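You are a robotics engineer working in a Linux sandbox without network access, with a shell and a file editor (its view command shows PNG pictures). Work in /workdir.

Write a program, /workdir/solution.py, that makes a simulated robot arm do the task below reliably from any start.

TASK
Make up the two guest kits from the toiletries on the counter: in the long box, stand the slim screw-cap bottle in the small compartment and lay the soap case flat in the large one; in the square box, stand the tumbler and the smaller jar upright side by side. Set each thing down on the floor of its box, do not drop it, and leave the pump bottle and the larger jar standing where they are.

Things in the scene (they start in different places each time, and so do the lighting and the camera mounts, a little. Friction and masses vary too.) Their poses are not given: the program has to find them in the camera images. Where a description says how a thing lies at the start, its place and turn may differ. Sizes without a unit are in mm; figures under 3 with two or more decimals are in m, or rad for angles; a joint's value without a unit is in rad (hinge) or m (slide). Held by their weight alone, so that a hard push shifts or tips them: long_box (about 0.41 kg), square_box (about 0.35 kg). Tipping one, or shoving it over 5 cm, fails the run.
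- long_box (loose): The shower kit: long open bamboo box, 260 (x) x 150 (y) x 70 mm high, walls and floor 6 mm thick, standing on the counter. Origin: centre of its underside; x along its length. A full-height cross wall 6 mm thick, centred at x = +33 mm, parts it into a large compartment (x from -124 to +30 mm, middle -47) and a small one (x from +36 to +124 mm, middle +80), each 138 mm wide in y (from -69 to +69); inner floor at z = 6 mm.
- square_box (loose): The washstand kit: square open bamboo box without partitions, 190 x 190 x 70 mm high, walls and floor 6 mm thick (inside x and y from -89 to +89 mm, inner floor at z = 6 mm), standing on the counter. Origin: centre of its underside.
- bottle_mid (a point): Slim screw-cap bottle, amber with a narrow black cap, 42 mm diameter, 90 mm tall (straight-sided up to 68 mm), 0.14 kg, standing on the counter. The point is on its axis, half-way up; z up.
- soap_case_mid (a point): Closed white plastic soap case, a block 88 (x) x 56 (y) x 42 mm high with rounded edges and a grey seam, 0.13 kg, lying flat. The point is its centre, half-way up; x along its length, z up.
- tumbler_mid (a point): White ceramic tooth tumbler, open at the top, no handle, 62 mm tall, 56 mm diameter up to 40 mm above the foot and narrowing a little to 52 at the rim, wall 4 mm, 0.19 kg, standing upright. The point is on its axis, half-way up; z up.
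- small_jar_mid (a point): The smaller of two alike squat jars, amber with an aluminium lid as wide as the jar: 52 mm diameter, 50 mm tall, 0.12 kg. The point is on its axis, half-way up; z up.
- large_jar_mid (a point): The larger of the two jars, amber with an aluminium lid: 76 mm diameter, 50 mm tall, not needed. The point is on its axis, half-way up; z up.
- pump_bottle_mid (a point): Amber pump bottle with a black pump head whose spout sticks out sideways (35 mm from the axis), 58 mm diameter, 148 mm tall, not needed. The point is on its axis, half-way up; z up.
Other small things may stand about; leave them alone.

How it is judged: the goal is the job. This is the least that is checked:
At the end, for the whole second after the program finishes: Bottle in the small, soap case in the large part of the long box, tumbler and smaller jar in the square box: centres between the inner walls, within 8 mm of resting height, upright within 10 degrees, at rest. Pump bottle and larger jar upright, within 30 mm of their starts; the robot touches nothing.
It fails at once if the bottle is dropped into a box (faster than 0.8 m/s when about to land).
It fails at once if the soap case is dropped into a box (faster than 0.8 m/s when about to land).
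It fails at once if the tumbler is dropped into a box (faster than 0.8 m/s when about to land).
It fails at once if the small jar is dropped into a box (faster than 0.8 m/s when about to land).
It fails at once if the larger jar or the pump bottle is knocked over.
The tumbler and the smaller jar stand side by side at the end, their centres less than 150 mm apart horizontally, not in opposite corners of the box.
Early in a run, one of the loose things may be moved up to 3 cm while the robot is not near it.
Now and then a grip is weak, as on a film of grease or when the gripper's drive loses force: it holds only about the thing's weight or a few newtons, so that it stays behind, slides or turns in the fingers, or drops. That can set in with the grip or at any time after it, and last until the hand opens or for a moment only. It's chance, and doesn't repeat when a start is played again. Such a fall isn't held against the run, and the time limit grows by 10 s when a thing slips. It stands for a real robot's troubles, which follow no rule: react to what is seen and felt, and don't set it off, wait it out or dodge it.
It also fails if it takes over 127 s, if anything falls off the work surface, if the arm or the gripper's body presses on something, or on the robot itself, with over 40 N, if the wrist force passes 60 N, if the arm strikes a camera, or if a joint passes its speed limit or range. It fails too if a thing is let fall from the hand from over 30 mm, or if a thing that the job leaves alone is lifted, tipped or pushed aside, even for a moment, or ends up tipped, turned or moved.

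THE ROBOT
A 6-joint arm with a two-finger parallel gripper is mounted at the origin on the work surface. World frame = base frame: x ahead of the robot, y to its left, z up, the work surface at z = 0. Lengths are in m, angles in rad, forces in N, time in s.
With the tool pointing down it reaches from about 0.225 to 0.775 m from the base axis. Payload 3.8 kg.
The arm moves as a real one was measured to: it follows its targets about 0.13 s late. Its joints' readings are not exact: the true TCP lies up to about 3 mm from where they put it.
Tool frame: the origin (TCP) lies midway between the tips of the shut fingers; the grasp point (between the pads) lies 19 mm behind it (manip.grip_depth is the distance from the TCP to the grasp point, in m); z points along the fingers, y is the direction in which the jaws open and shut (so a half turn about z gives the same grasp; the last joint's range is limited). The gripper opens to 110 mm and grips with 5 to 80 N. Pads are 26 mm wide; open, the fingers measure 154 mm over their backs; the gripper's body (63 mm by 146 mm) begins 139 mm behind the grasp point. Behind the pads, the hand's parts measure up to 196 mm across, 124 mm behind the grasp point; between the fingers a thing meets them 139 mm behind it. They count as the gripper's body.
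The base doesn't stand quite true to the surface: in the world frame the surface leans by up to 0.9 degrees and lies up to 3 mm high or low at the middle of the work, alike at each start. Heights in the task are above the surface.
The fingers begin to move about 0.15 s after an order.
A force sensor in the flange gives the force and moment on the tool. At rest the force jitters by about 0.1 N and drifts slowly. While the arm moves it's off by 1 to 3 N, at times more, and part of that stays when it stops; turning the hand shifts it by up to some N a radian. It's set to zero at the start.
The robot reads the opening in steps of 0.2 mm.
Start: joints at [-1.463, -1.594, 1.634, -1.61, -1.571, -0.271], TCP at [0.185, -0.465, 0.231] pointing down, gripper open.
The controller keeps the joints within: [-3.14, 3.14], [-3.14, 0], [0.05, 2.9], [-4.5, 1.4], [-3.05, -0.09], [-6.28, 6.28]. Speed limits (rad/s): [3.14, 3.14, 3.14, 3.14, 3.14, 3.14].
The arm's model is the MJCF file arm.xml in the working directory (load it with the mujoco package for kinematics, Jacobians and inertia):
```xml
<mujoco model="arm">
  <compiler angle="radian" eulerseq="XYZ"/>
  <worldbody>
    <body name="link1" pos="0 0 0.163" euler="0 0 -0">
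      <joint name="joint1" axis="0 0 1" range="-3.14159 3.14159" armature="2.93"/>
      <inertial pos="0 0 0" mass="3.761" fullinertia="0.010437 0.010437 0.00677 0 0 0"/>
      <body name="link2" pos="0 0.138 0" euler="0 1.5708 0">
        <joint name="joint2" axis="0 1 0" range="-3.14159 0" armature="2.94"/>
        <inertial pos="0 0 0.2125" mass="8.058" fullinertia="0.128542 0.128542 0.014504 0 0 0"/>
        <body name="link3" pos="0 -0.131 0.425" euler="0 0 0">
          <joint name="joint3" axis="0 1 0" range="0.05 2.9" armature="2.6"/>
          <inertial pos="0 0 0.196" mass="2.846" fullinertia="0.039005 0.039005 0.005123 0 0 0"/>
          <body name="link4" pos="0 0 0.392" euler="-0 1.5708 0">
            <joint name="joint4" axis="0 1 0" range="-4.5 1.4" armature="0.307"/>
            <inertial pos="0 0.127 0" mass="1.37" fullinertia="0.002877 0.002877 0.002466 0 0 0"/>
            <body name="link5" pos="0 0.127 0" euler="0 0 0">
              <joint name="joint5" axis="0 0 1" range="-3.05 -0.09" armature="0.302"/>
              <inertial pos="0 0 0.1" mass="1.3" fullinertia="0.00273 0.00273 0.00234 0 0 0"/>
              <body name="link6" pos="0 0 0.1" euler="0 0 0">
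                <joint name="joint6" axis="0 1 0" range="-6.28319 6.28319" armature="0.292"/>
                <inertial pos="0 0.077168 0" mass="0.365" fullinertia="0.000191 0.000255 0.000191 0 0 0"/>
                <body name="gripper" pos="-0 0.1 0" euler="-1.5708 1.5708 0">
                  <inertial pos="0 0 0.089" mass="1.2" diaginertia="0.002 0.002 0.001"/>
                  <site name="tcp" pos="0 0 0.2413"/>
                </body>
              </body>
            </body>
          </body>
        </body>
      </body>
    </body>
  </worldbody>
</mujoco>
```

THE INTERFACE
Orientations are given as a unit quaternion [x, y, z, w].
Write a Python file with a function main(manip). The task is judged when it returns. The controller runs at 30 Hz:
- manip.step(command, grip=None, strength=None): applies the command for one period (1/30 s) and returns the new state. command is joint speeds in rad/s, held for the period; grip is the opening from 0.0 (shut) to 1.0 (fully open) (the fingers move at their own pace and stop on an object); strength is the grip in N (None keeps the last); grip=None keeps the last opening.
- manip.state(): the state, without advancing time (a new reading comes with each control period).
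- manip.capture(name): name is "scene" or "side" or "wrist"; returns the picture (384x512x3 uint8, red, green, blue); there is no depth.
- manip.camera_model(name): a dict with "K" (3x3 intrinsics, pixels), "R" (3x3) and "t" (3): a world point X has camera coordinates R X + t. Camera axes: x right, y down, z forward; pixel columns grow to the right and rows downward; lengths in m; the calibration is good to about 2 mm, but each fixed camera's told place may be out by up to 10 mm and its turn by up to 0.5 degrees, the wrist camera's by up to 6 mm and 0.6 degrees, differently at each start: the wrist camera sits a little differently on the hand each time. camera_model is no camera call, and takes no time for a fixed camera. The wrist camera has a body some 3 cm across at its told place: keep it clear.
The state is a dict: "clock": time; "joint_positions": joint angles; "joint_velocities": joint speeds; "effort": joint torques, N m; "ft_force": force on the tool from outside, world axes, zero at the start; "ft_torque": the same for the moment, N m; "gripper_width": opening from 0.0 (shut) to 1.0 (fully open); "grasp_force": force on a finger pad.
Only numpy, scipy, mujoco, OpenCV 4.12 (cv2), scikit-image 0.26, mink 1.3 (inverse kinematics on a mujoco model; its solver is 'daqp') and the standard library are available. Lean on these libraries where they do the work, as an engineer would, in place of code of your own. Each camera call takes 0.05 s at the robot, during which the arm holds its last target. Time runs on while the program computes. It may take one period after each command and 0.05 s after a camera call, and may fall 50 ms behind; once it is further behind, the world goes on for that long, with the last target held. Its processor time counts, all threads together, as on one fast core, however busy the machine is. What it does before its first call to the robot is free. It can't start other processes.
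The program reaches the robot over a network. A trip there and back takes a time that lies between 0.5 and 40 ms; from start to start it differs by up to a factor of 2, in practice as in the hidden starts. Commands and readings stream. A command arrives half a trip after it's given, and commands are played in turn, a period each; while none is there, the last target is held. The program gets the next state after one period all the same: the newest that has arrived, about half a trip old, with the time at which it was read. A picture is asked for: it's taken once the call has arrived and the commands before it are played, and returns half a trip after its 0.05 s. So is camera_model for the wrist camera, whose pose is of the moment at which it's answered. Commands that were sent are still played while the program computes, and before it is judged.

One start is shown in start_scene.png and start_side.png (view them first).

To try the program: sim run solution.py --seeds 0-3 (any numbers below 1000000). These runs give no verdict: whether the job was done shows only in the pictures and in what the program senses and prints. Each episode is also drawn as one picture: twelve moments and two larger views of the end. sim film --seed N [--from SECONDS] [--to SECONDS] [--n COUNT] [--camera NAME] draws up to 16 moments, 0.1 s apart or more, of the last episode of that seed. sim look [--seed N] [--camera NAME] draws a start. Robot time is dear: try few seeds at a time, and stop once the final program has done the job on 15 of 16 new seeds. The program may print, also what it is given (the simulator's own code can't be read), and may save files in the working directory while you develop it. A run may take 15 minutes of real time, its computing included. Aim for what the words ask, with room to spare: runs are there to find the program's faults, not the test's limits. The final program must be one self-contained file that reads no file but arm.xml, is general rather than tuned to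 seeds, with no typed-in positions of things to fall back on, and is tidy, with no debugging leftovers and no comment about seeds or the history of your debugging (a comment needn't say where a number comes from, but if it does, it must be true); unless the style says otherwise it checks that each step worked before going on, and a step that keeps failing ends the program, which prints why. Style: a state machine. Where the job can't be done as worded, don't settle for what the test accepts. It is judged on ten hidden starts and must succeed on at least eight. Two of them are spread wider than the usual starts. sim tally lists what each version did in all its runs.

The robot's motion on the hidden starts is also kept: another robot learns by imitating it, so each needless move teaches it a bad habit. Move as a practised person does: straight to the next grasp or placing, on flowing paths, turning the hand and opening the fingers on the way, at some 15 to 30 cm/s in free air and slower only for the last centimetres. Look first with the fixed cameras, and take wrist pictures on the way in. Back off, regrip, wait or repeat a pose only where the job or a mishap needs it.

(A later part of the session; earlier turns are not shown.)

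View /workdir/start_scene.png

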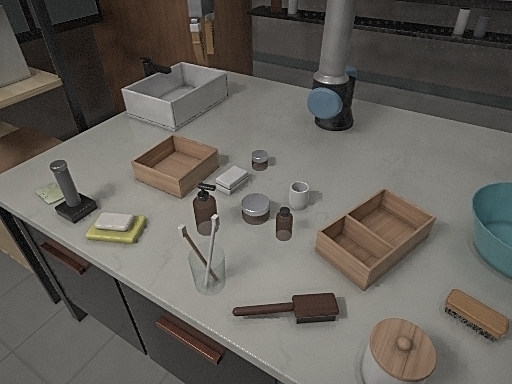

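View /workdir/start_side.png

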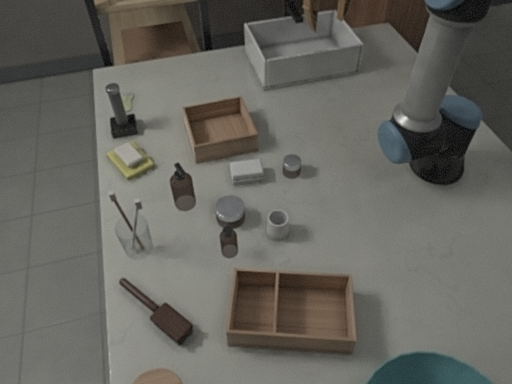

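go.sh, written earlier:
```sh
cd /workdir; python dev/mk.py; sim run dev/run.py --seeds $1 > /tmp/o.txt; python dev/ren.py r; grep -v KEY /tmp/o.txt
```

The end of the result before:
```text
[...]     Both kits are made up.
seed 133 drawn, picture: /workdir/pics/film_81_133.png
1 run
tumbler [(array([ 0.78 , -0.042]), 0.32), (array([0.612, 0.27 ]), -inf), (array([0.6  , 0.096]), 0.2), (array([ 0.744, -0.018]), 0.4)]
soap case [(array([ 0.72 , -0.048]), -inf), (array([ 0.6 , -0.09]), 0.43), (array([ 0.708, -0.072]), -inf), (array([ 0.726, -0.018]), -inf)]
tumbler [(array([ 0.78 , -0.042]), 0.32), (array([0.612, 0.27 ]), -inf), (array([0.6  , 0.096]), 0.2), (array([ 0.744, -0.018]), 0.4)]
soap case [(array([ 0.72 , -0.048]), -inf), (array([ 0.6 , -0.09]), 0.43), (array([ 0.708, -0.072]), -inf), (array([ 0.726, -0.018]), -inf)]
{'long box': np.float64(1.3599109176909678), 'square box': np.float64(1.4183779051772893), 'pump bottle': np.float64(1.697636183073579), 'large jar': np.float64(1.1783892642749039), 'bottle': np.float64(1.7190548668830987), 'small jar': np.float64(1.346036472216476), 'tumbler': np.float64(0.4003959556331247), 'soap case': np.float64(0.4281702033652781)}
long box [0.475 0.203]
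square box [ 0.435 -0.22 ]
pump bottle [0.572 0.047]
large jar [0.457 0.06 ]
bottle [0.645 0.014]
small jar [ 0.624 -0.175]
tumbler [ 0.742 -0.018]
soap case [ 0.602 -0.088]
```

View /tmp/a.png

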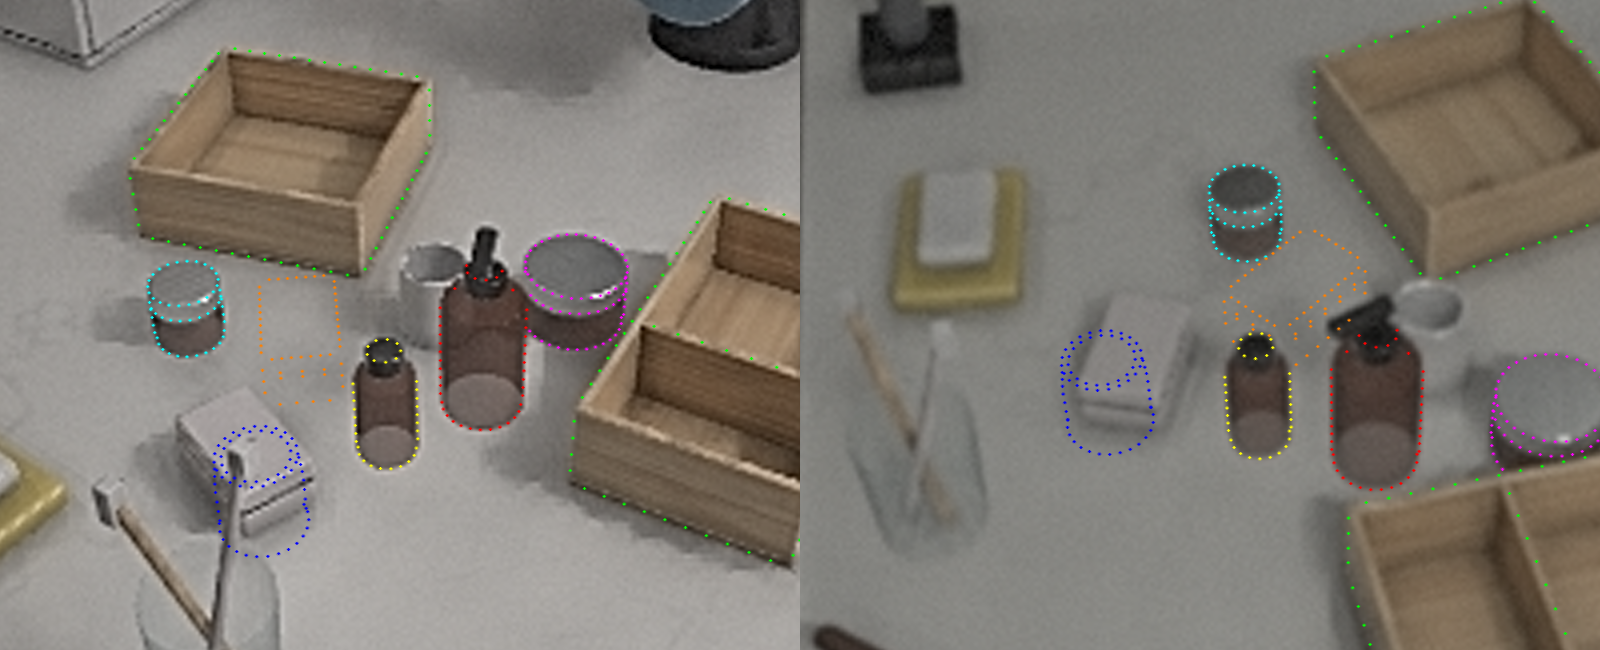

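```bash
cd /workdir; cp solution.py dev/sol_v19.py; cat > /tmp/e.py <<'EOF'
import sys; sys.path.insert(0,'/workdir/dev')
from ed import *
rep('''WHITE_THINGS = ("tumbler", "soap case")''','''WHITE_THINGS = ("soap case", "tumbler")''')
rep('''AMBER_THINGS = ("pump bottle", "large jar", "bottle", "small jar")''','''AMBER_THINGS = ("pump bottle", "large jar", "bottle", "small jar")      # larger first, as they are looked for''')
rep('''    def silhouettes(self, picture):
        """A mask of the pixels that the known things cover."""''','''    def silhouettes(self, picture, with_spout):
        """A mask of the pixels that the known things cover."""''')
rep('''            if thing.name == "pump bottle":
                spout''','''            if thing.name == "pump bottle" and with_spout:
                spout''')
rep('''cv2.dilate(self.silhouettes(picture), None))''','''cv2.dilate(self.silhouettes(picture, with_spout=False), None))''')
rep('''cv2.dilate(self.silhouettes(picture), np.ones''','''cv2.dilate(self.silhouettes(picture, with_spout=True), np.ones''')
between('''    def survey(self, pictures):''','''    def search(self, pictures''','''    def settle(self, pictures, candidates):
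        """Take the best of a thing's candidates, if it is good enough."""
        name = candidates[0].name
        self.things.pop(name, None)
        thing, score = self.choose(pictures, candidates)
        if score > (0.55 if name in WHITE_THINGS else 0.85):
            self.put(thing)

    def survey(self, pictures):
        """Find all that can be found in the fixed cameras' pictures."""
        places = self.work_area(pictures, 0.014)
        for name in BOXES:
            self.settle(pictures, self.candidates(pictures, Thing(name, 0, 0), places, 3, apart=0.1))
        if len(self.things) < len(BOXES):
            return
        for picture in pictures:        # the boxes bring the two cameras into agreement
            finish(self.observe(picture, BOXES, 0.025, may_move=False))
        self.face_long_box(pictures)
        places = self.work_area(pictures, 0.006)
        for names in (AMBER_THINGS, WHITE_THINGS):
            for thing in self.things.values():
                places = places[~thing.covers(places, 0.01)]
            middle = np.mean([thing.xy for thing in self.things.values()], axis=0)
            places = places[np.hypot(*(places - middle).T) < 0.38]
            candidates = {}
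            for name in names:
                faint = name in WHITE_THINGS
                unexplained = [self.blank(picture) for picture in pictures] if faint else pictures
                candidates[name] = self.candidates(unexplained, Thing(name, 0, 0), places, 6 if faint else 4)
                self.settle(pictures, candidates[name])
            for name in names:          # once more, knowing what hides what
                self.settle(pictures, candidates[name])
            for picture in pictures:
                finish(self.observe(picture, [name for name in names if name in self.things], 0.004, may_move=False))
        self.find_clutter(pictures)

''')
rep('''        self.face_long_box(pictures)
        places = self.work_area(pictures, 0.006)''','''        places = self.work_area(pictures, 0.006)''')
rep('''        self.find_clutter(pictures)

    def search''','''        self.face_long_box(pictures)
        self.find_clutter(pictures)

    def search''')
rep('''        scores = self.world.survey(fixed)
        for name, score in scores.items():
            if score < (0.55 if name in WHITE_THINGS else 0.85):
                self.world.things.pop(name, None)
''','''        self.world.survey(fixed)
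''')
save()
EOF
python /tmp/e.py
cat > dev/t14.py <<'EOF'
from t1 import *
import glob
sets=[]
for s in range(16):
    d=pickle.load(open(f'data/s{s}.pkl','rb')); sets.append([finish(Picture(n,d[n][0],d[n+'_m']).prepare()) for n in('scene','side')])
for s in (100,106,108,114,133): sets.append([restore(r)[1] for r in load(s)['pics'][1:3]])
_c=World.choose; X=[];SC=[];T=[];F=[]
def ch(self,pics,c):
    r=_c(self,pics,c); t=time.process_time(); sc[c[0].name]=r[1]
    far=[t for t in c if np.linalg.norm(t.xy-r[0].xy)>.045]; last[c[0].name]=_c(self,pics,far)[1] if c[0].name in WHITE_THINGS else 0; extra[0]+=time.process_time()-t
    rank[c[0].name]=int(np.argmin([np.linalg.norm(t.xy-r[0].xy) for t in c]))
    return r
World.choose=ch; R=[]
for P in sets:
    last={}; sc={}; rank={}; extra=[0]; W=World(CP); t=time.process_time(); W.survey(P); T.append(time.process_time()-t-extra[0]); SC.append(list(sc.values())); F.append([last[k] for k in sc]); X.append([W.things[n].xy if n in W.things else (0,0) for n in SHAPES]); R.append(list(rank.values()))
print(list(sc)); print('sorted',np.sort(SC,0)[:3],'mean',np.mean(SC,0),'false',np.max(F,0),'t',np.mean(T),'rank',np.sort(R,0)[-3:])
print('max change mm',np.abs(np.load('/tmp/X.npy')-X[:20]).max((0,2))*1e3, X[-1][-2:], SC[-1][-2:])
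EOF
python dev/t14.py
cat > dev/t15.py <<'EOF'
from t1 import *
_c=World.choose
def ch(self,pics,c):
    r=_c(self,pics,c)
    if r[0]: log.append(r)
    return r
World.choose=ch
for s in sys.argv[1:]:
    Ps=load(s)['pics']
    for i,r in enumerate(Ps):
        if r['state']=='search' and r['camera']=='wrist':
          for n in WHITE_THINGS:
            W,p=restore(r,True); pics=[p]+[restore(x)[1] for x in Ps[i+1:i+3]]; log=[]; known=W.things.get(n)
            W.search(pics,Thing(n,.2,.2),r['hand'][0][:2],.3); log.sort(key=lambda r:-r[1]); t=log[0][0]
            far=[x for x in log if np.linalg.norm(x[0].xy-t.xy)>.06][0]
            print(s,round(r['clock']),n,'known',known and known.xy,'top',t.xy,t.rotation[2,2].round(),t.floor,'%.2f'%log[0][1],'| next',far[0].xy,far[0].rotation[2,2].round(),far[0].floor,'%.2f'%far[1])
EOF
python dev/t15.py 0 1 2 3 10 11 100 106 114 133
```

```text
['long box', 'square box', 'pump bottle', 'large jar', 'bottle', 'small jar', 'soap case', 'tumbler']
sorted [[1.357 1.374 1.57  1.178 1.583 1.129 0.865 0.539]
 [1.36  1.377 1.571 1.245 1.602 1.237 0.937 0.775]
 [1.41  1.379 1.624 1.252 1.604 1.266 1.011 0.798]] mean [1.514 1.487 1.679 1.315 1.66  1.308 1.098 0.916] false [0.    0.    0.    0.    0.    0.    0.818 0.429] t 1.1087949326190478 rank [[0 0 0 0 0 0 0 0]
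 [0 0 0 0 0 0 0 0]
 [0 0 0 0 0 1 0 5]]
max change mm [0.033 0.033 0.042 0.04  0.046 0.027 0.055 0.256] [(0, 0), array([ 0.719, -0.047])] [np.float64(1.0109269933259653), np.float64(0.5389548486803053)]
0 18 soap case known [0.377 0.192] top [ 0.785 -0.487] 0.0 0.0 0.37 | next [ 0.769 -0.424] 1.0 0.0 0.30
0 18 tumbler known [ 0.639 -0.316] top [ 0.639 -0.316] 1.0 0.006 1.19 | next [ 0.823 -0.155] 0.0 0.0 0.62
1 19 soap case known [ 0.447 -0.032] top [0.48 0.49] 0.0 0.0 0.36 | next [0.769 0.367] 1.0 0.0 0.34
1 19 tumbler known [0.603 0.424] top [0.603 0.424] 1.0 0.006 1.31 | next [0.751 0.308] 0.0 0.0 0.27
1 31 soap case known None top [ 0.449 -0.035] 1.0 0.0 0.89 | next [ 0.46  -0.108] 1.0 0.0 0.37
1 31 tumbler known [0.603 0.424] top [ 0.439 -0.046] 0.0 0.0 0.44 | next [ 0.465 -0.112] 0.0 0.0 0.42
2 13 soap case known [0.565 0.041] top [0.566 0.041] 1.0 0.0 1.16 | next [0.431 0.019] 0.0 0.0 0.29
2 13 tumbler known [0.697 0.102] top [0.698 0.102] 1.0 0.0 1.04 | next [ 0.446 -0.154] -1.0 0.006 0.30
2 38 soap case known [0.565 0.04 ] top [0.565 0.042] 1.0 0.0 1.09 | next [0.381 0.099] 0.0 0.0 0.64
2 38 tumbler known None top [0.368 0.082] 0.0 0.0 0.67 | next [ 0.35  -0.153] -1.0 0.006 0.45
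2 42 soap case known [0.564 0.039] top [0.565 0.042] 1.0 0.0 1.20 | next [0.377 0.092] 1.0 0.0 0.68
2 42 tumbler known None top [0.368 0.082] 0.0 0.0 0.60 | next [0.491 0.263] 0.0 0.006 0.30
2 46 soap case known [0.564 0.038] top [0.565 0.041] 1.0 0.0 1.17 | next [0.373 0.09 ] 1.0 0.0 0.64
2 46 tumbler known None top [0.37  0.082] 0.0 0.0 0.64 | next [0.106 0.068] 1.0 0.0 0.22
2 50 soap case known [0.565 0.039] top [0.565 0.041] 1.0 0.0 1.12 | next [0.377 0.092] 1.0 0.0 0.62
2 50 tumbler known None top [0.37  0.082] 0.0 0.0 0.65 | next [0.102 0.069] 1.0 0.0 0.32
2 55 soap case known [0.564 0.04 ] top [0.565 0.041] 1.0 0.0 1.15 | next [0.377 0.092] 1.0 0.0 0.66
2 55 tumbler known None top [0.37  0.082] 0.0 0.0 0.62 | next [ 0.449 -0.19 ] -1.0 0.006 0.55
3 12 soap case known [0.661 0.101] top [0.663 0.1  ] 1.0 0.0 0.99 | next [ 0.519 -0.361] 1.0 0.006 0.42
3 12 tumbler known [0.489 0.195] top [ 0.856 -0.265] 0.0 0.0 0.50 | next [ 0.546 -0.328] -1.0 0.006 0.41
3 37 soap case known [0.66  0.097] top [0.662 0.098] 1.0 0.0 0.94 | next [0.86  0.059] 0.0 0.0 0.45
3 37 tumbler known [0.487 0.191] top [ 0.553 -0.327] -1.0 0.006 0.56 | next [ 0.708 -0.06 ] 1.0 0.0 0.47
3 63 soap case known [0.66  0.098] top [0.662 0.099] 1.0 0.0 0.96 | next [ 0.397 -0.297] 0.0 0.0 0.41
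3 63 tumbler known None top [ 0.547 -0.329] -1.0 0.006 0.61 | next [ 0.85  -0.248] 0.0 0.0 0.59
3 67 soap case known [0.66  0.098] top [0.662 0.098] 1.0 0.0 0.91 | next [0.715 0.135] 0.0 0.0 0.32
3 67 tumbler known None top [ 0.595 -0.072] 0.0 0.0 0.51 | next [ 0.546 -0.331] -1.0 0.006 0.37
3 97 soap case known None top [0.619 0.082] 0.0 0.0 0.89 | next [0.592 0.329] 0.0 0.006 0.55
3 97 tumbler known [0.557 0.372] top [0.583 0.315] -1.0 0.006 0.43 | next [0.609 0.069] 0.0 0.0 0.41
10 5 soap case known [0.646 0.016] top [0.646 0.016] 1.0 0.0 1.12 | next [0.763 0.053] 0.0 0.0 0.42
10 5 tumbler known [ 0.695 -0.121] top [ 0.694 -0.119] 1.0 0.0 1.01 | next [0.513 0.061] 0.0 0.0 0.39
10 15 soap case known [0.647 0.017] top [0.647 0.017] 1.0 0.0 1.00 | next [0.763 0.052] 0.0 0.0 0.45
10 15 tumbler known None top [ 0.695 -0.119] 1.0 0.0 1.01 | next [ 0.862 -0.27 ] 0.0 0.0 0.59
11 4 soap case known [ 0.573 -0.002] top [ 0.573 -0.001] 1.0 0.0 0.88 | next [0.392 0.229] 0.0 0.006 0.56
11 4 tumbler known [ 0.64 -0.14] top [ 0.641 -0.14 ] 1.0 0.0 0.98 | next [0.408 0.23 ] -1.0 0.006 0.67
11 8 soap case known [ 0.573 -0.003] top [ 0.573 -0.002] 1.0 0.0 0.82 | next [0.55 0.07] 0.0 0.0 0.49
11 8 tumbler known [ 0.64  -0.141] top [ 0.639 -0.142] 1.0 0.0 0.98 | next [0.414 0.226] -1.0 0.006 0.47
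11 21 soap case known [ 0.575 -0.002] top [ 0.576 -0.002] 1.0 0.0 0.88 | next [ 0.871 -0.014] 0.0 0.0 0.40
11 21 tumbler known [ 0.641 -0.142] top [ 0.642 -0.14 ] 1.0 0.0 0.96 | next [0.502 0.198] -1.0 0.006 0.55
11 26 soap case known [ 0.575 -0.004] top [ 0.575 -0.003] 1.0 0.0 0.91 | next [ 0.452 -0.253] 0.0 0.006 0.69
11 26 tumbler known None top [ 0.62  -0.143] 1.0 0.0 0.96 | next [ 0.425 -0.285] 0.0 0.006 0.60
100 24 soap case known [0.695 0.072] top [0.695 0.074] 1.0 0.0 1.11 | next [ 0.423 -0.   ] 0.0 0.0 0.44
100 24 tumbler known [ 0.385 -0.274] top [0.689 0.17 ] -1.0 0.0 0.30 | next [0.626 0.077] -1.0 0.0 0.29
106 10 soap case known [0.488 0.06 ] top [0.487 0.06 ] 1.0 0.0 1.18 | next [0.427 0.215] 1.0 0.006 0.46
106 10 tumbler known [0.7   0.073] top [0.699 0.075] 1.0 0.0 1.05 | next [0.447 0.215] 1.0 0.006 0.49
114 4 soap case known [ 0.487 -0.066] top [ 0.487 -0.066] 1.0 0.0 1.03 | next [0.536 0.032] 0.0 0.0 0.51
114 4 tumbler known None top [ 0.612 -0.016] 0.0 0.0 0.43 | next [0.544 0.026] 0.0 0.0 0.40
114 8 soap case known [ 0.487 -0.067] top [ 0.488 -0.065] 1.0 0.0 1.02 | next [0.52  0.027] 1.0 0.0 0.47
114 8 tumbler known None top [0.652 0.029] 1.0 0.0 0.73 | next [0.572 0.17 ] -1.0 0.006 0.34
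133 5 soap case known None top [ 0.719 -0.039] 1.0 0.0 0.99 | next [ 0.455 -0.037] 0.0 0.0 0.39
133 5 tumbler known None top [ 0.52  -0.014] 1.0 0.0 0.74 | next [ 0.715 -0.052] 0.0 0.0 0.64
133 6 soap case known None top [ 0.719 -0.04 ] 1.0 0.0 0.98 | next [ 0.6   -0.093] 1.0 0.0 0.30
133 6 tumbler known [ 0.52  -0.014] top [ 0.52  -0.013] 1.0 0.0 0.78 | next [ 0.713 -0.055] 0.0 0.0 0.59
133 30 soap case known None top [ 0.719 -0.039] 1.0 0.0 0.92 | next [ 0.484 -0.168] 0.0 0.006 0.45
133 30 tumbler known [ 0.419 -0.146] top [ 0.42  -0.145] 1.0 0.006 1.09 | next [ 0.713 -0.055] 0.0 0.0 0.60
133 35 soap case known None top [ 0.719 -0.038] 1.0 0.0 0.93 | next [0.522 0.037] 0.0 0.0 0.47
133 35 tumbler known [ 0.419 -0.146] top [ 0.417 -0.146] -1.0 0.006 1.10 | next [ 0.714 -0.051] 0.0 0.0 0.63
```

```bash
cd /workdir; cat > /tmp/e.py <<'EOF'
import sys; sys.path.insert(0,'/workdir/dev')
from ed import *
rep('''if score > (0.55 if name in WHITE_THINGS else 0.85):''','''if score > {"tumbler": 0.5, "soap case": 0.6}.get(name, 0.85):''')
rep('''places, 6 if faint else 4)''','''places, 8 if faint else 4)''')
rep('''    def search(self, pictures, last, centre, radius):
        """Find a thing that was lost near centre, however it lies. last is its last known pose.
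        The first picture is the wrist's."""''','''    def search(self, pictures, last, centre, radius, may_lie, empty):
        """Find a thing that was lost near centre. last is its last known pose, and empty lists the places
        where it has proved not to be. The first picture is the wrist's."""''')
rep('''        places = disc(centre, radius, 0.005)
        boxed''','''        places = disc(centre, radius, 0.005)
        for spot in empty:
            places = places[np.hypot(*(places - spot).T) > 0.04]
        boxed''')
rep('''        candidates = [last]
        for tilt in tilts:''','''        candidates = [] if empty else [last]
        for tilt in tilts if may_lie else tilts[:1]:''')
rep('''        self.misses = 0             # how often it has been searched for in vain
''','''        self.misses = Counter()     # how often each thing has been looked or felt for in vain
        self.empty = []             # where the fingers have closed on nothing since the last good grasp
        self.touched = set()        # the things that the hand may have toppled
''')
rep('''        descent = self.come_down(grasp.pose)
''','''        self.touched.add(grasp.thing.name)
        descent = self.come_down(grasp.pose)
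''')
rep('''        if abs(arm.width - grasp.width) > 0.007:
            self.let_go()
''','''        if abs(arm.width - grasp.width) > 0.007:
            if arm.width < 0.012:
                self.empty.append(grasp.thing.xy)
                self.misses[grasp.thing.name] += 1
            self.let_go()
''')
rep('''        self.holding = True
''','''        self.holding, self.empty, self.misses[grasp.thing.name] = True, [], 0
''')
rep('''        misses = self.misses
''','''        misses = min(self.misses[last.name], 4)
''')
rep('''        thing, score = self.world.search(pictures, last, centre, 0.22 + 0.08 * misses)
        if score < (0.43 if last.name in WHITE_THINGS else 0.8 - 0.05 * misses):
            self.misses += 1
''','''        touched = last.name in self.touched
        thing, score = self.world.search(pictures, last, centre, (0.22 if touched else 0.3) + 0.08 * misses,
                                         touched or misses > 1, self.empty)
        if score < {"tumbler": 0.48, "soap case": 0.65}.get(last.name, 0.8) - 0.04 * misses:
            self.misses[last.name] += 1
''')
rep('''        self.just_found, self.misses = thing.name, 0
''','''        self.just_found = thing.name
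''')
save()
EOF
python /tmp/e.py; awk 'length>120{print FNR}' solution.py; python dev/t14.py; sed -n '/    def search(self, pictures/,/def slide_in/p;/    def search(self):/,/def verify/p' solution.py
```

```text
['long box', 'square box', 'pump bottle', 'large jar', 'bottle', 'small jar', 'soap case', 'tumbler']
sorted [[1.357 1.374 1.57  1.178 1.583 1.129 0.865 0.539]
 [1.36  1.377 1.571 1.245 1.602 1.237 0.937 0.775]
 [1.41  1.379 1.624 1.252 1.604 1.266 1.011 0.798]] mean [1.514 1.487 1.679 1.315 1.66  1.308 1.098 0.916] false [0.    0.    0.    0.    0.    0.    0.818 0.429] t 1.2818288480952384 rank [[0 0 0 0 0 0 0 0]
 [0 0 0 0 0 0 0 0]
 [0 0 0 0 0 1 0 5]]
max change mm [0.033 0.033 0.042 0.04  0.046 0.027 0.055 0.256] [array([ 0.521, -0.022]), array([ 0.719, -0.046])] [np.float64(1.0109269933259653), np.float64(0.5389548486803053)]
    def search(self, pictures, last, centre, radius, may_lie, empty):
        """Find a thing that was lost near centre. last is its last known pose, and empty lists the places
        where it has proved not to be. The first picture is the wrist's."""
        self.things.pop(last.name, None)
        for picture in pictures:
            self.mask_hand(picture)
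        places = disc(centre, radius, 0.005)
        for spot in empty:
            places = places[np.hypot(*(places - spot).T) > 0.04]
        boxed = np.any([self.things[name].covers(places, 0) for name in BOXES], axis=0)
        tilts = [np.eye(3), rot_y(np.pi / 2)]
        tilts.append(rot_y(np.pi / 2) @ rot_z(np.pi / 2) if last.name == "soap case" else rot_y(np.pi))
        candidates = [] if empty else [last]
        for tilt in tilts if may_lie else tilts[:1]:
            for floor, area in ((0.0, places[~boxed]), (Box.WALL, places[boxed])):
                for views in (pictures, pictures[:1]) if len(area) else ():
                    candidates += self.candidates(views, Thing(last.name, 0, 0, tilt=tilt, floor=floor), area, 3)
        best = None, -np.inf
        for candidate in candidates:
            thing, score = self.choose(pictures, [candidate])
            if not thing or thing.covers(self.clutter[self.clutter[:, 2] < 0.04, :2], 0).sum() > 15 and not thing.floor:
                continue
            score += 0.05 * thing.upright - 0.6 * np.linalg.norm(thing.xy - centre)
            if score > best[1]:
                best = thing, score
        return best

    def slide_in_hand(self, picture, thing):
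    def search(self):
        """Find a thing again, wherever and however it has ended up."""
        arm, (last, centre) = self.arm, self.lost
        self.rise_to(0.17, opening=0.085)
        misses = min(self.misses[last.name], 4)
        if misses or np.linalg.norm(centre - arm.goal[:2]) > 0.15:      # look from another side, and from higher
            self.rise_to(0.2 + 0.03 * misses)
            yaw = self.planner.nearest_yaw(arm.goal[3] + np.pi / 2 * bool(misses), arm.goal, 2 * np.pi)
            reach = np.linalg.norm(centre)
            arm.add(np.r_[centre * np.clip(reach, 0.3, 0.7) / reach, arm.goal[2], yaw, 0.0] - arm.goal)
            arm.play(arm.end + LAG)
        pictures = self.look_all_round()
        self.world.things.pop(last.name, None)
        finish(self.world.observe(pictures[0], list(self.world.things), 0.04))
        touched = last.name in self.touched
        thing, score = self.world.search(pictures, last, centre, (0.22 if touched else 0.3) + 0.08 * misses,
                                         touched or misses > 1, self.empty)
        if score < {"tumbler": 0.48, "soap case": 0.65}.get(last.name, 0.8) - 0.04 * misses:
            self.misses[last.name] += 1
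            self.failed(last.name, "not found again")
            return State.SEARCH
        self.world.put(thing, 0.003)
        self.just_found = thing.name
        return State.CHOOSE

    def verify(self):
```

```bash
cd /workdir; cat > /tmp/e.py <<'EOF'
import sys; sys.path.insert(0,'/workdir/dev')
from ed import *
rep('''        places = disc(centre, radius, 0.005)
        for spot in empty:''','''        places = disc(centre, radius, 0.005)
        places = places[np.hypot(*places.T) < 0.82]
        for spot in empty:''')
rep('''            if not thing or thing.covers(self.clutter[self.clutter[:, 2] < 0.04, :2], 0).sum() > 15 and not thing.floor:
                continue
            score += 0.05''','''            if not thing:
                continue
            if thing.covers(self.clutter[self.clutter[:, 2] < 0.04, :2], 0).sum() > 15 and not thing.floor:
                score -= 0.15 if thing.upright else 1.0     # something stood there from the start
            score += 0.05''')
save()
EOF
python /tmp/e.py
cat > dev/inj3.py <<'EOF'

_sv=Job.survey
def _sv2(self):
    r=_sv(self); W=self.world; W.put(Thing('soap case',.6,-.085,1.0),.003); del W.things['bottle']; return r
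Job.survey=_sv2
_ap=Job.approach; _d=[]
def _ap2(self):
    if self.grasp.thing.name=='soap case' and not _d: _d.append(1); self.just_found='soap case'
    return _ap(self)
Job.approach=_ap2
EOF
bash dev/go.sh 133-133 dev/inj3.py; sim tally | tail -2
```

```text
seed 133: ran (43.59 s, 4.1 s of it while the program computed)
  peaks (forces smoothed over 0.04 s; joint_speed as a share of its limit): {'wrist_N': 18.23, 'joint_speed': 0.47}
  printed:
    0.3 s, bottle: hidden from the fixed cameras
    FOUND ('bottle', array([0.645, 0.021]), array([0., 0., 1.]), 0.0) 1.58
    20.4 s, soap case: the fingers didn't close on it
    FOUND ('soap case', array([ 0.718, -0.039]), array([0., 0., 1.]), 0.0) 0.92
    Both kits are made up.
seed 133 drawn, picture: /workdir/pics/film_82_133.png
1 run
version 21, dev/run.py: 1 runs, on seeds 133; peak wrist force 18 N, highest fall 0 mm, largest shift of a thing to be left alone 0 mm
The program as it stands hasn't run.
```

```bash
cd /workdir; awk 'length>120{print FNR}' solution.py; sim run solution.py --seeds 136-139 | grep -v drawn; python dev/ends.py 136 137 138 139; sim tally | tail -1
```

View /tmp/ends.png

```text
seed 136: ran (32.82 s, 1.52 s of it while the program computed)
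  peaks (forces smoothed over 0.04 s; joint_speed as a share of its limit): {'wrist_N': 13.5, 'joint_speed': 0.55}
  printed:
    Both kits are made up.
seed 137: ran (32.14 s, 1.48 s of it while the program computed)
  peaks (forces smoothed over 0.04 s; joint_speed as a share of its limit): {'wrist_N': 16.35, 'joint_speed': 0.38}
  printed:
    Both kits are made up.
seed 138: ran (35.4 s, 1.62 s of it while the program computed)
  peaks (forces smoothed over 0.04 s; joint_speed as a share of its limit): {'wrist_N': 15.68, 'joint_speed': 0.34}
  printed:
    Both kits are made up.
seed 139: ran (36.2 s, 1.94 s of it while the program computed)
  peaks (forces smoothed over 0.04 s; joint_speed as a share of its limit): {'wrist_N': 12.2, 'joint_speed': 0.43}
  printed:
    0.2 s, pump bottle: hidden from the fixed cameras
    5.0 s, pump bottle: not found again
    Both kits are made up.
4 run
version 22, solution.py as it stands: 4 runs, on seeds 136-139; peak wrist force 16 N, highest fall 0 mm, largest shift of a thing to be left alone 0 mm
```

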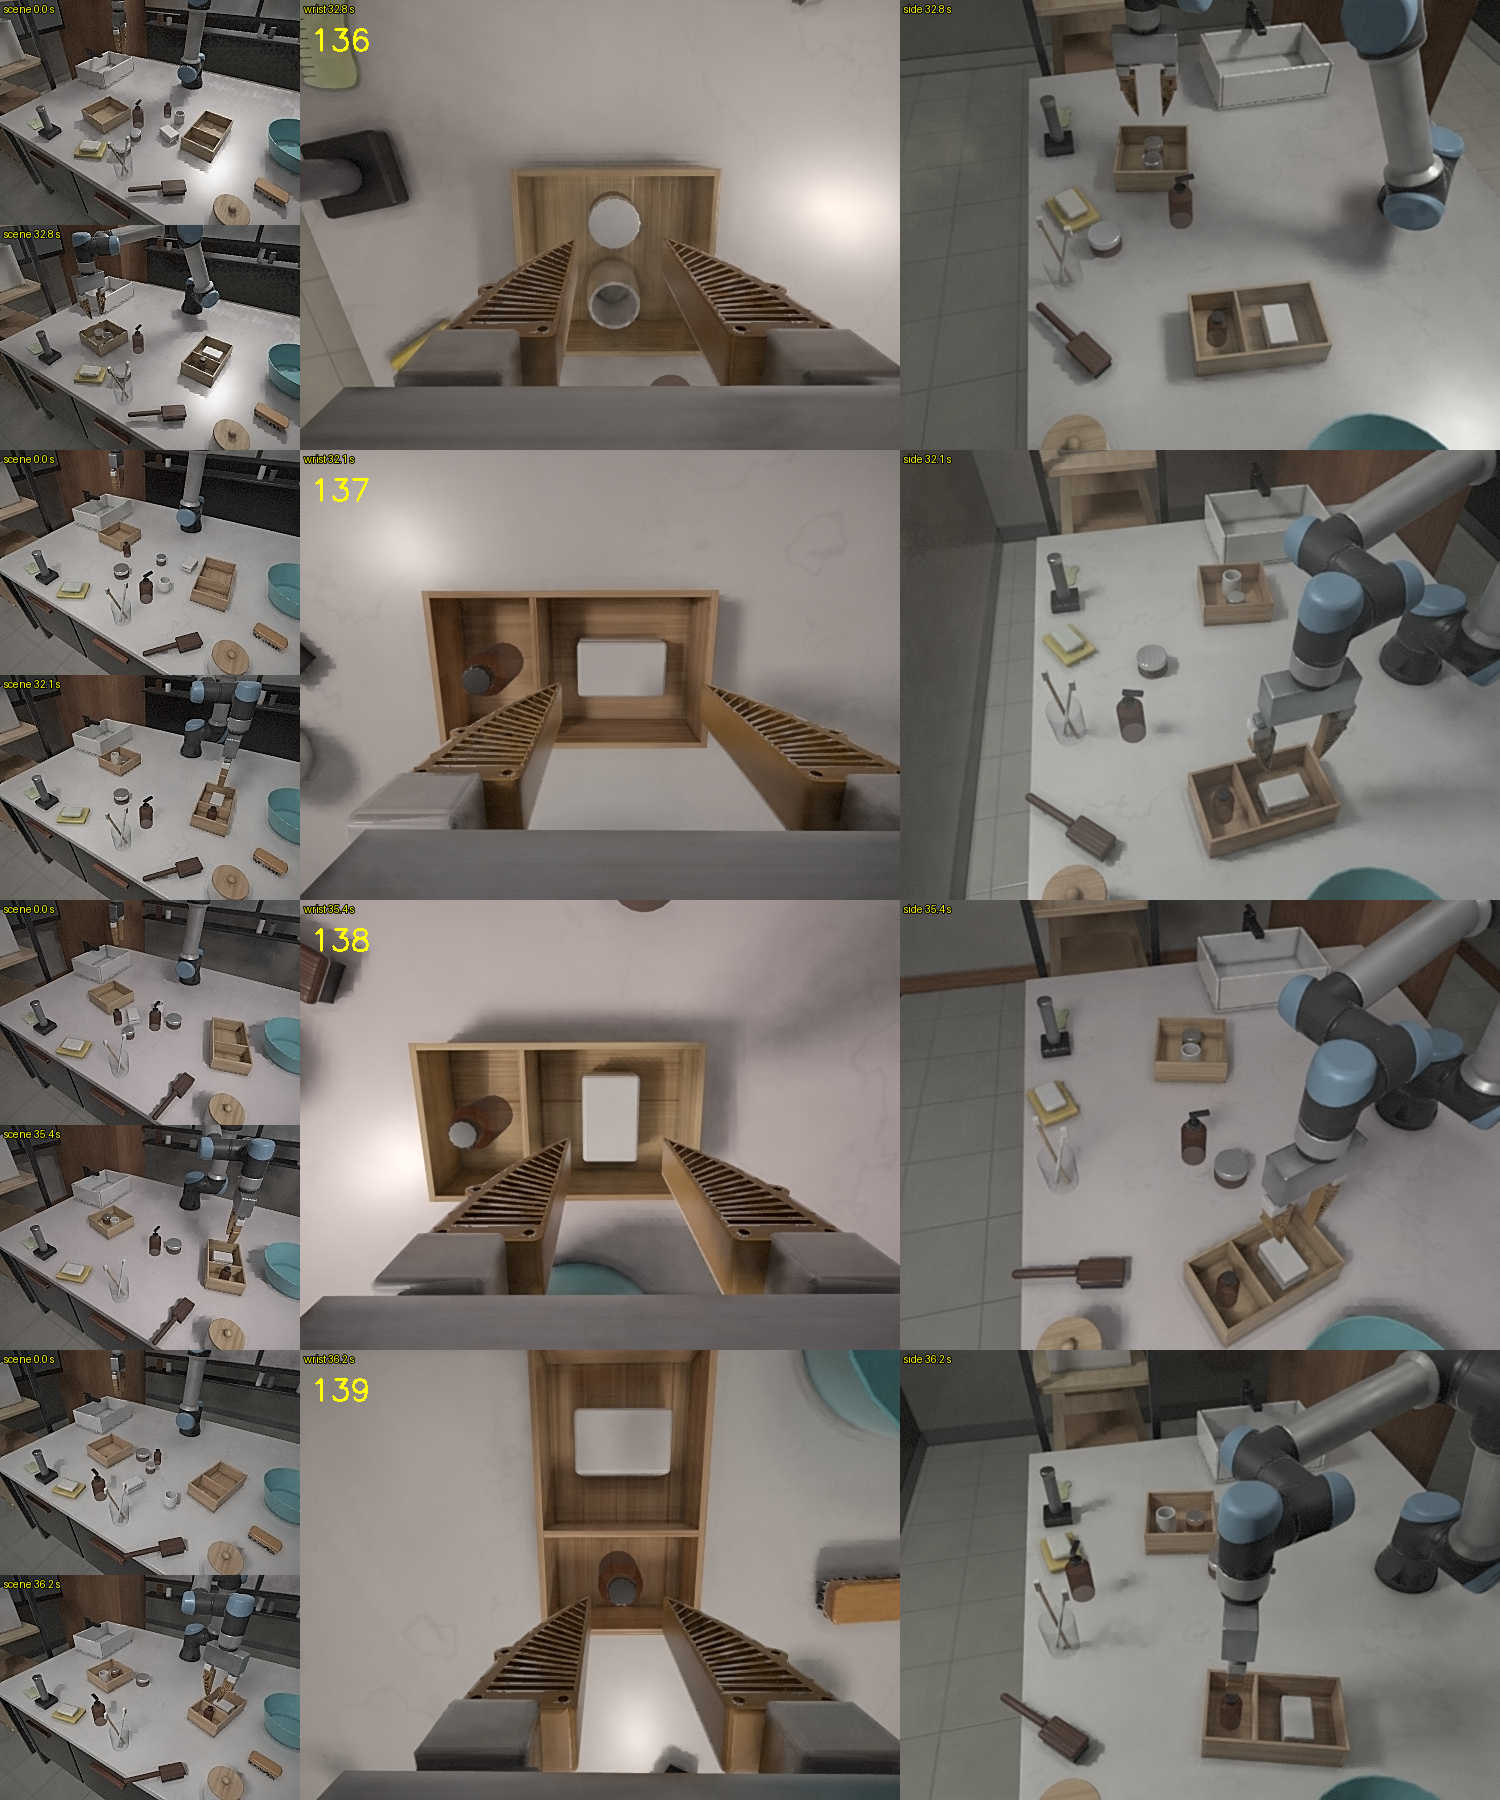

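```bash
cd /workdir; cat dev/grab.py; cat dev/ren.py; sed -n '/    def work_area/,/return places/p' solution.py
```

```text
import numpy as np, pickle
def main(manip):
    d={'state':manip.state()}
    for n in ('scene','side','wrist'):
        d[n]=[manip.capture(n) for _ in range(2 if n!='wrist' else 1)]; d[n+'_m']=manip.camera_model(n)
    k='%06d'%(abs(d['scene_m']['t'][0])*1e6)
    pickle.dump(d,open(f'data/k{k}.pkl','wb'))
    print('KEY',k)
import re,os,sys
t=open('/tmp/o.txt').read()
for s,k in re.findall(r'seed (\d+):.*?KEY (\d+)',t,re.S): os.rename(f'data/k{k}.pkl',f'data/{sys.argv[1]}{s}.pkl')
    def work_area(self, pictures, step):
        """The places within reach, ahead of the robot, that the pictures show."""
        places = disc(np.zeros(2), 0.8, step)
        places = places[(np.hypot(*places.T) > 0.22) & (places[:, 0] > 0.2)]
        for picture in pictures:
            pixels = self.eye(picture).project(np.c_[places, np.zeros(len(places))])
            places = places[((pixels > 0) & (pixels < np.array(picture.image.shape[1::-1]) + 90)).all(1)]
        return places
```

```bash
cd /workdir; cat > /tmp/e.py <<'EOF'
import sys; sys.path.insert(0,'/workdir/dev')
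from ed import *
rep('''        """The places within reach, ahead of the robot, that the pictures show."""
        places = disc(np.zeros(2), 0.8, step)''','''        """The places ahead of the robot that the pictures show and that its hand could come near."""
        places = disc(np.zeros(2), NEAR_REACH, step)''')
rep('''SEEN = 0.65     # the least score, match and fit together, at which a thing counts as seen
''','''SEEN = 0.65         # the least score, match and fit together, at which a thing counts as seen
REACH = 0.81        # from the base to the farthest thing that can be grasped
NEAR_REACH = 0.92   # ... and to the farthest that the hand could touch
''')
rep('''            places = places[np.hypot(*(places - middle).T) < 0.38]
            candidates = {}
''','''            places = places[np.hypot(*(places - middle).T) < 0.45]
            candidates = {}
''')
rep('''                candidates[name] = self.candidates(unexplained, Thing(name, 0, 0), places, 8 if faint else 4)''',
'''                area = self.in_range(name, places)
                candidates[name] = self.candidates(unexplained, Thing(name, 0, 0), area, 8 if faint else 4)''')
rep('''        places = self.work_area(pictures, 0.014)
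''','''        places = self.work_area(pictures, 0.014)
''')
rep('''            self.settle(pictures, self.candidates(pictures, Thing(name, 0, 0), places, 3, apart=0.1))''',
'''            area = self.in_range(name, places)
            self.settle(pictures, self.candidates(pictures, Thing(name, 0, 0), area, 3, apart=0.1))''')
rep('''        places = disc(centre, radius, 0.005)
        places = places[np.hypot(*places.T) < 0.82]
''','''        places = self.in_range(last.name, disc(centre, radius, 0.005))
''')
rep('''    def face_long_box(self''','''    @staticmethod
    def in_range(name, places):
        """Those of the places at which the thing is worth looking for."""
        return places[np.hypot(*places.T) < (NEAR_REACH if name in LEFT_ALONE else REACH)]

    def face_long_box(self''')
rep('''WHITE_THINGS = ("soap case", "tumbler")
''','''WHITE_THINGS = ("soap case", "tumbler")
LEFT_ALONE = ("pump bottle", "large jar")
''')
rep('''            if name not in self.world.things:
                return self.lose''','''            if name not in self.world.things and not self.misses[name]:
                return self.lose''')
rep('''            self.failed(last.name, "not found again")
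            return State.SEARCH
''','''            self.failed(last.name, "not found again")
            # What is to be left alone and can't be seen from over the work isn't in the way of it.
            return State.CHOOSE if last.name in LEFT_ALONE and misses else State.SEARCH
''')
rep('''and not self.misses[name]:''','''and not (name in LEFT_ALONE and self.misses[name]):''')
save()
EOF
python /tmp/e.py; grep -n '"pump bottle"\|"large jar"' solution.py; sim run dev/grab.py --seeds 139-139 > /tmp/o.txt; python dev/ren.py s; sim run dev/grab.py --seeds 200-223 > /tmp/o.txt; python dev/ren.py s; head -5 /tmp/o.txt
cat > dev/t16.py <<'EOF'
from t1 import *
_c=World.choose
def ch(self,pics,c):
    r=_c(self,pics,c); sc[c[0].name]=r[1]; return r
World.choose=ch; ims=[]
for s in sys.argv[1:]:
    d=pickle.load(open(f'data/s{s}.pkl','rb')); P=[finish(Picture(n,d[n][0],d[n+'_m']).prepare()) for n in('scene','side')]
    sc={}; W=World(CP); t=time.process_time(); W.survey(P); t=time.process_time()-t
    print(s,'%.2fs'%t,np.array(list(sc.values())).round(2),[n for n in SHAPES if n not in W.things],'r max %.2f'%max(np.hypot(*x.xy) for x in W.things.values()))
    im=cv2.resize(draw(W,P[1],2)[120:700,180:760],(400,400),interpolation=cv2.INTER_AREA); cv2.putText(im,s,(5,20),0,.7,(0,255,255),2); ims.append(im)
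ims+=[0*ims[0]]*(-len(ims)%5); cv2.imwrite('/tmp/a.png',np.vstack([np.hstack(ims[i:i+5]) for i in range(0,len(ims),5)]))
EOF
python dev/t16.py 139 $(seq 200 223)
```

View /tmp/a.png

```text
230:    "pump bottle": Round(148, [(0, 104, 29), (104, 140, 13)], [(0, 28, DARKER), (122, 12, DARKER)],
233:    "large jar": jar(38),
242:AMBER_THINGS = ("pump bottle", "large jar", "bottle", "small jar")      # larger first, as they are looked for
244:LEFT_ALONE = ("pump bottle", "large jar")
329:        spec.body("pump bottle").add_geom(type=mujoco.mjtGeom.mjGEOM_CYLINDER, pos=(0, 0, 0.067),
704:            if thing.name == "pump bottle" and with_spout:
seed 200: ran (1.79 s)
  peaks (forces smoothed over 0.04 s; joint_speed as a share of its limit): {'wrist_N': 0.02, 'joint_speed': 0.0}
  printed:
    KEY 291097
seed 201: ran (1.75 s)
139 1.35s [1.51 1.68 1.58 1.19 1.69 1.31 1.17 0.96] [] r max 0.82
200 1.27s [1.37 1.38 1.73 1.36 1.53 1.37 1.15 0.95] [] r max 0.81
201 1.32s [1.42 1.45 1.55 1.4  1.51 1.27 1.23 1.  ] [] r max 0.74
202 1.35s [1.38 1.47 1.68 1.4  1.73 1.29 0.79 0.9 ] [] r max 0.66
203 1.34s [1.39 1.38 1.6  1.39 1.59 1.37 1.12 0.94] [] r max 0.72
204 1.17s [1.64 1.58 1.67 1.39 1.71 1.36 1.21 1.02] [] r max 0.68
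205 1.40s [1.35 1.38 1.63 1.29 1.67 1.26 1.06 0.94] [] r max 0.71
206 1.29s [1.29 1.23 1.7  1.18 1.68 1.37 1.24 1.05] [] r max 0.71
207 1.30s [1.37 1.04 1.62 1.15 1.56 1.26 1.13 0.99] [] r max 0.63
208 1.23s [1.43 1.37 1.63 1.43 1.55 1.42 1.18 1.08] [] r max 0.71
209 1.31s [1.68 1.44 1.66 1.37 1.55 1.31 1.19 0.86] [] r max 0.74
210 1.29s [1.4  1.51 1.62 1.16 1.72 1.29 1.21 0.89] [] r max 0.68
211 1.37s [1.52 1.6  1.67 1.36 1.56 1.36 1.05 0.91] [] r max 0.71
212 1.36s [1.46 1.47 1.67 1.2  1.69 1.39 1.19 0.7 ] [] r max 0.70
213 1.25s [1.31 1.22 1.69 1.21 1.68 1.33 1.16 1.05] [] r max 0.69
214 1.37s [1.43 1.52 1.63 1.39 1.38 1.3  1.17 0.94] [] r max 0.69
215 1.25s [1.58 1.57 1.7  1.38 1.61 1.26 1.08 0.89] [] r max 0.72
216 1.23s [1.48 1.58 1.65 1.29 1.72 1.26 1.16 0.97] [] r max 0.67
217 1.20s [1.24 1.28 1.65 1.44 1.55 1.31 1.21 1.03] [] r max 0.74
218 1.33s [1.43 1.64 1.71 1.44 1.69 1.21 1.32 0.84] [] r max 0.71
219 1.33s [1.45 1.43 1.63 1.45 1.46 1.44 0.94 1.06] [] r max 0.62
220 1.37s [1.39 1.51 1.71 1.35 1.58 1.4  0.97 1.02] [] r max 0.68
221 1.31s [1.46 1.5  1.56 1.15 1.7  1.29 1.26 0.9 ] [] r max 0.72
222 1.31s [1.71 1.61 1.74 1.38 1.72 1.37 1.19 0.82] [] r max 0.79
223 1.32s [1.55 1.57 1.66 1.2  1.7  1.3  1.22 0.82] [] r max 0.72
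```

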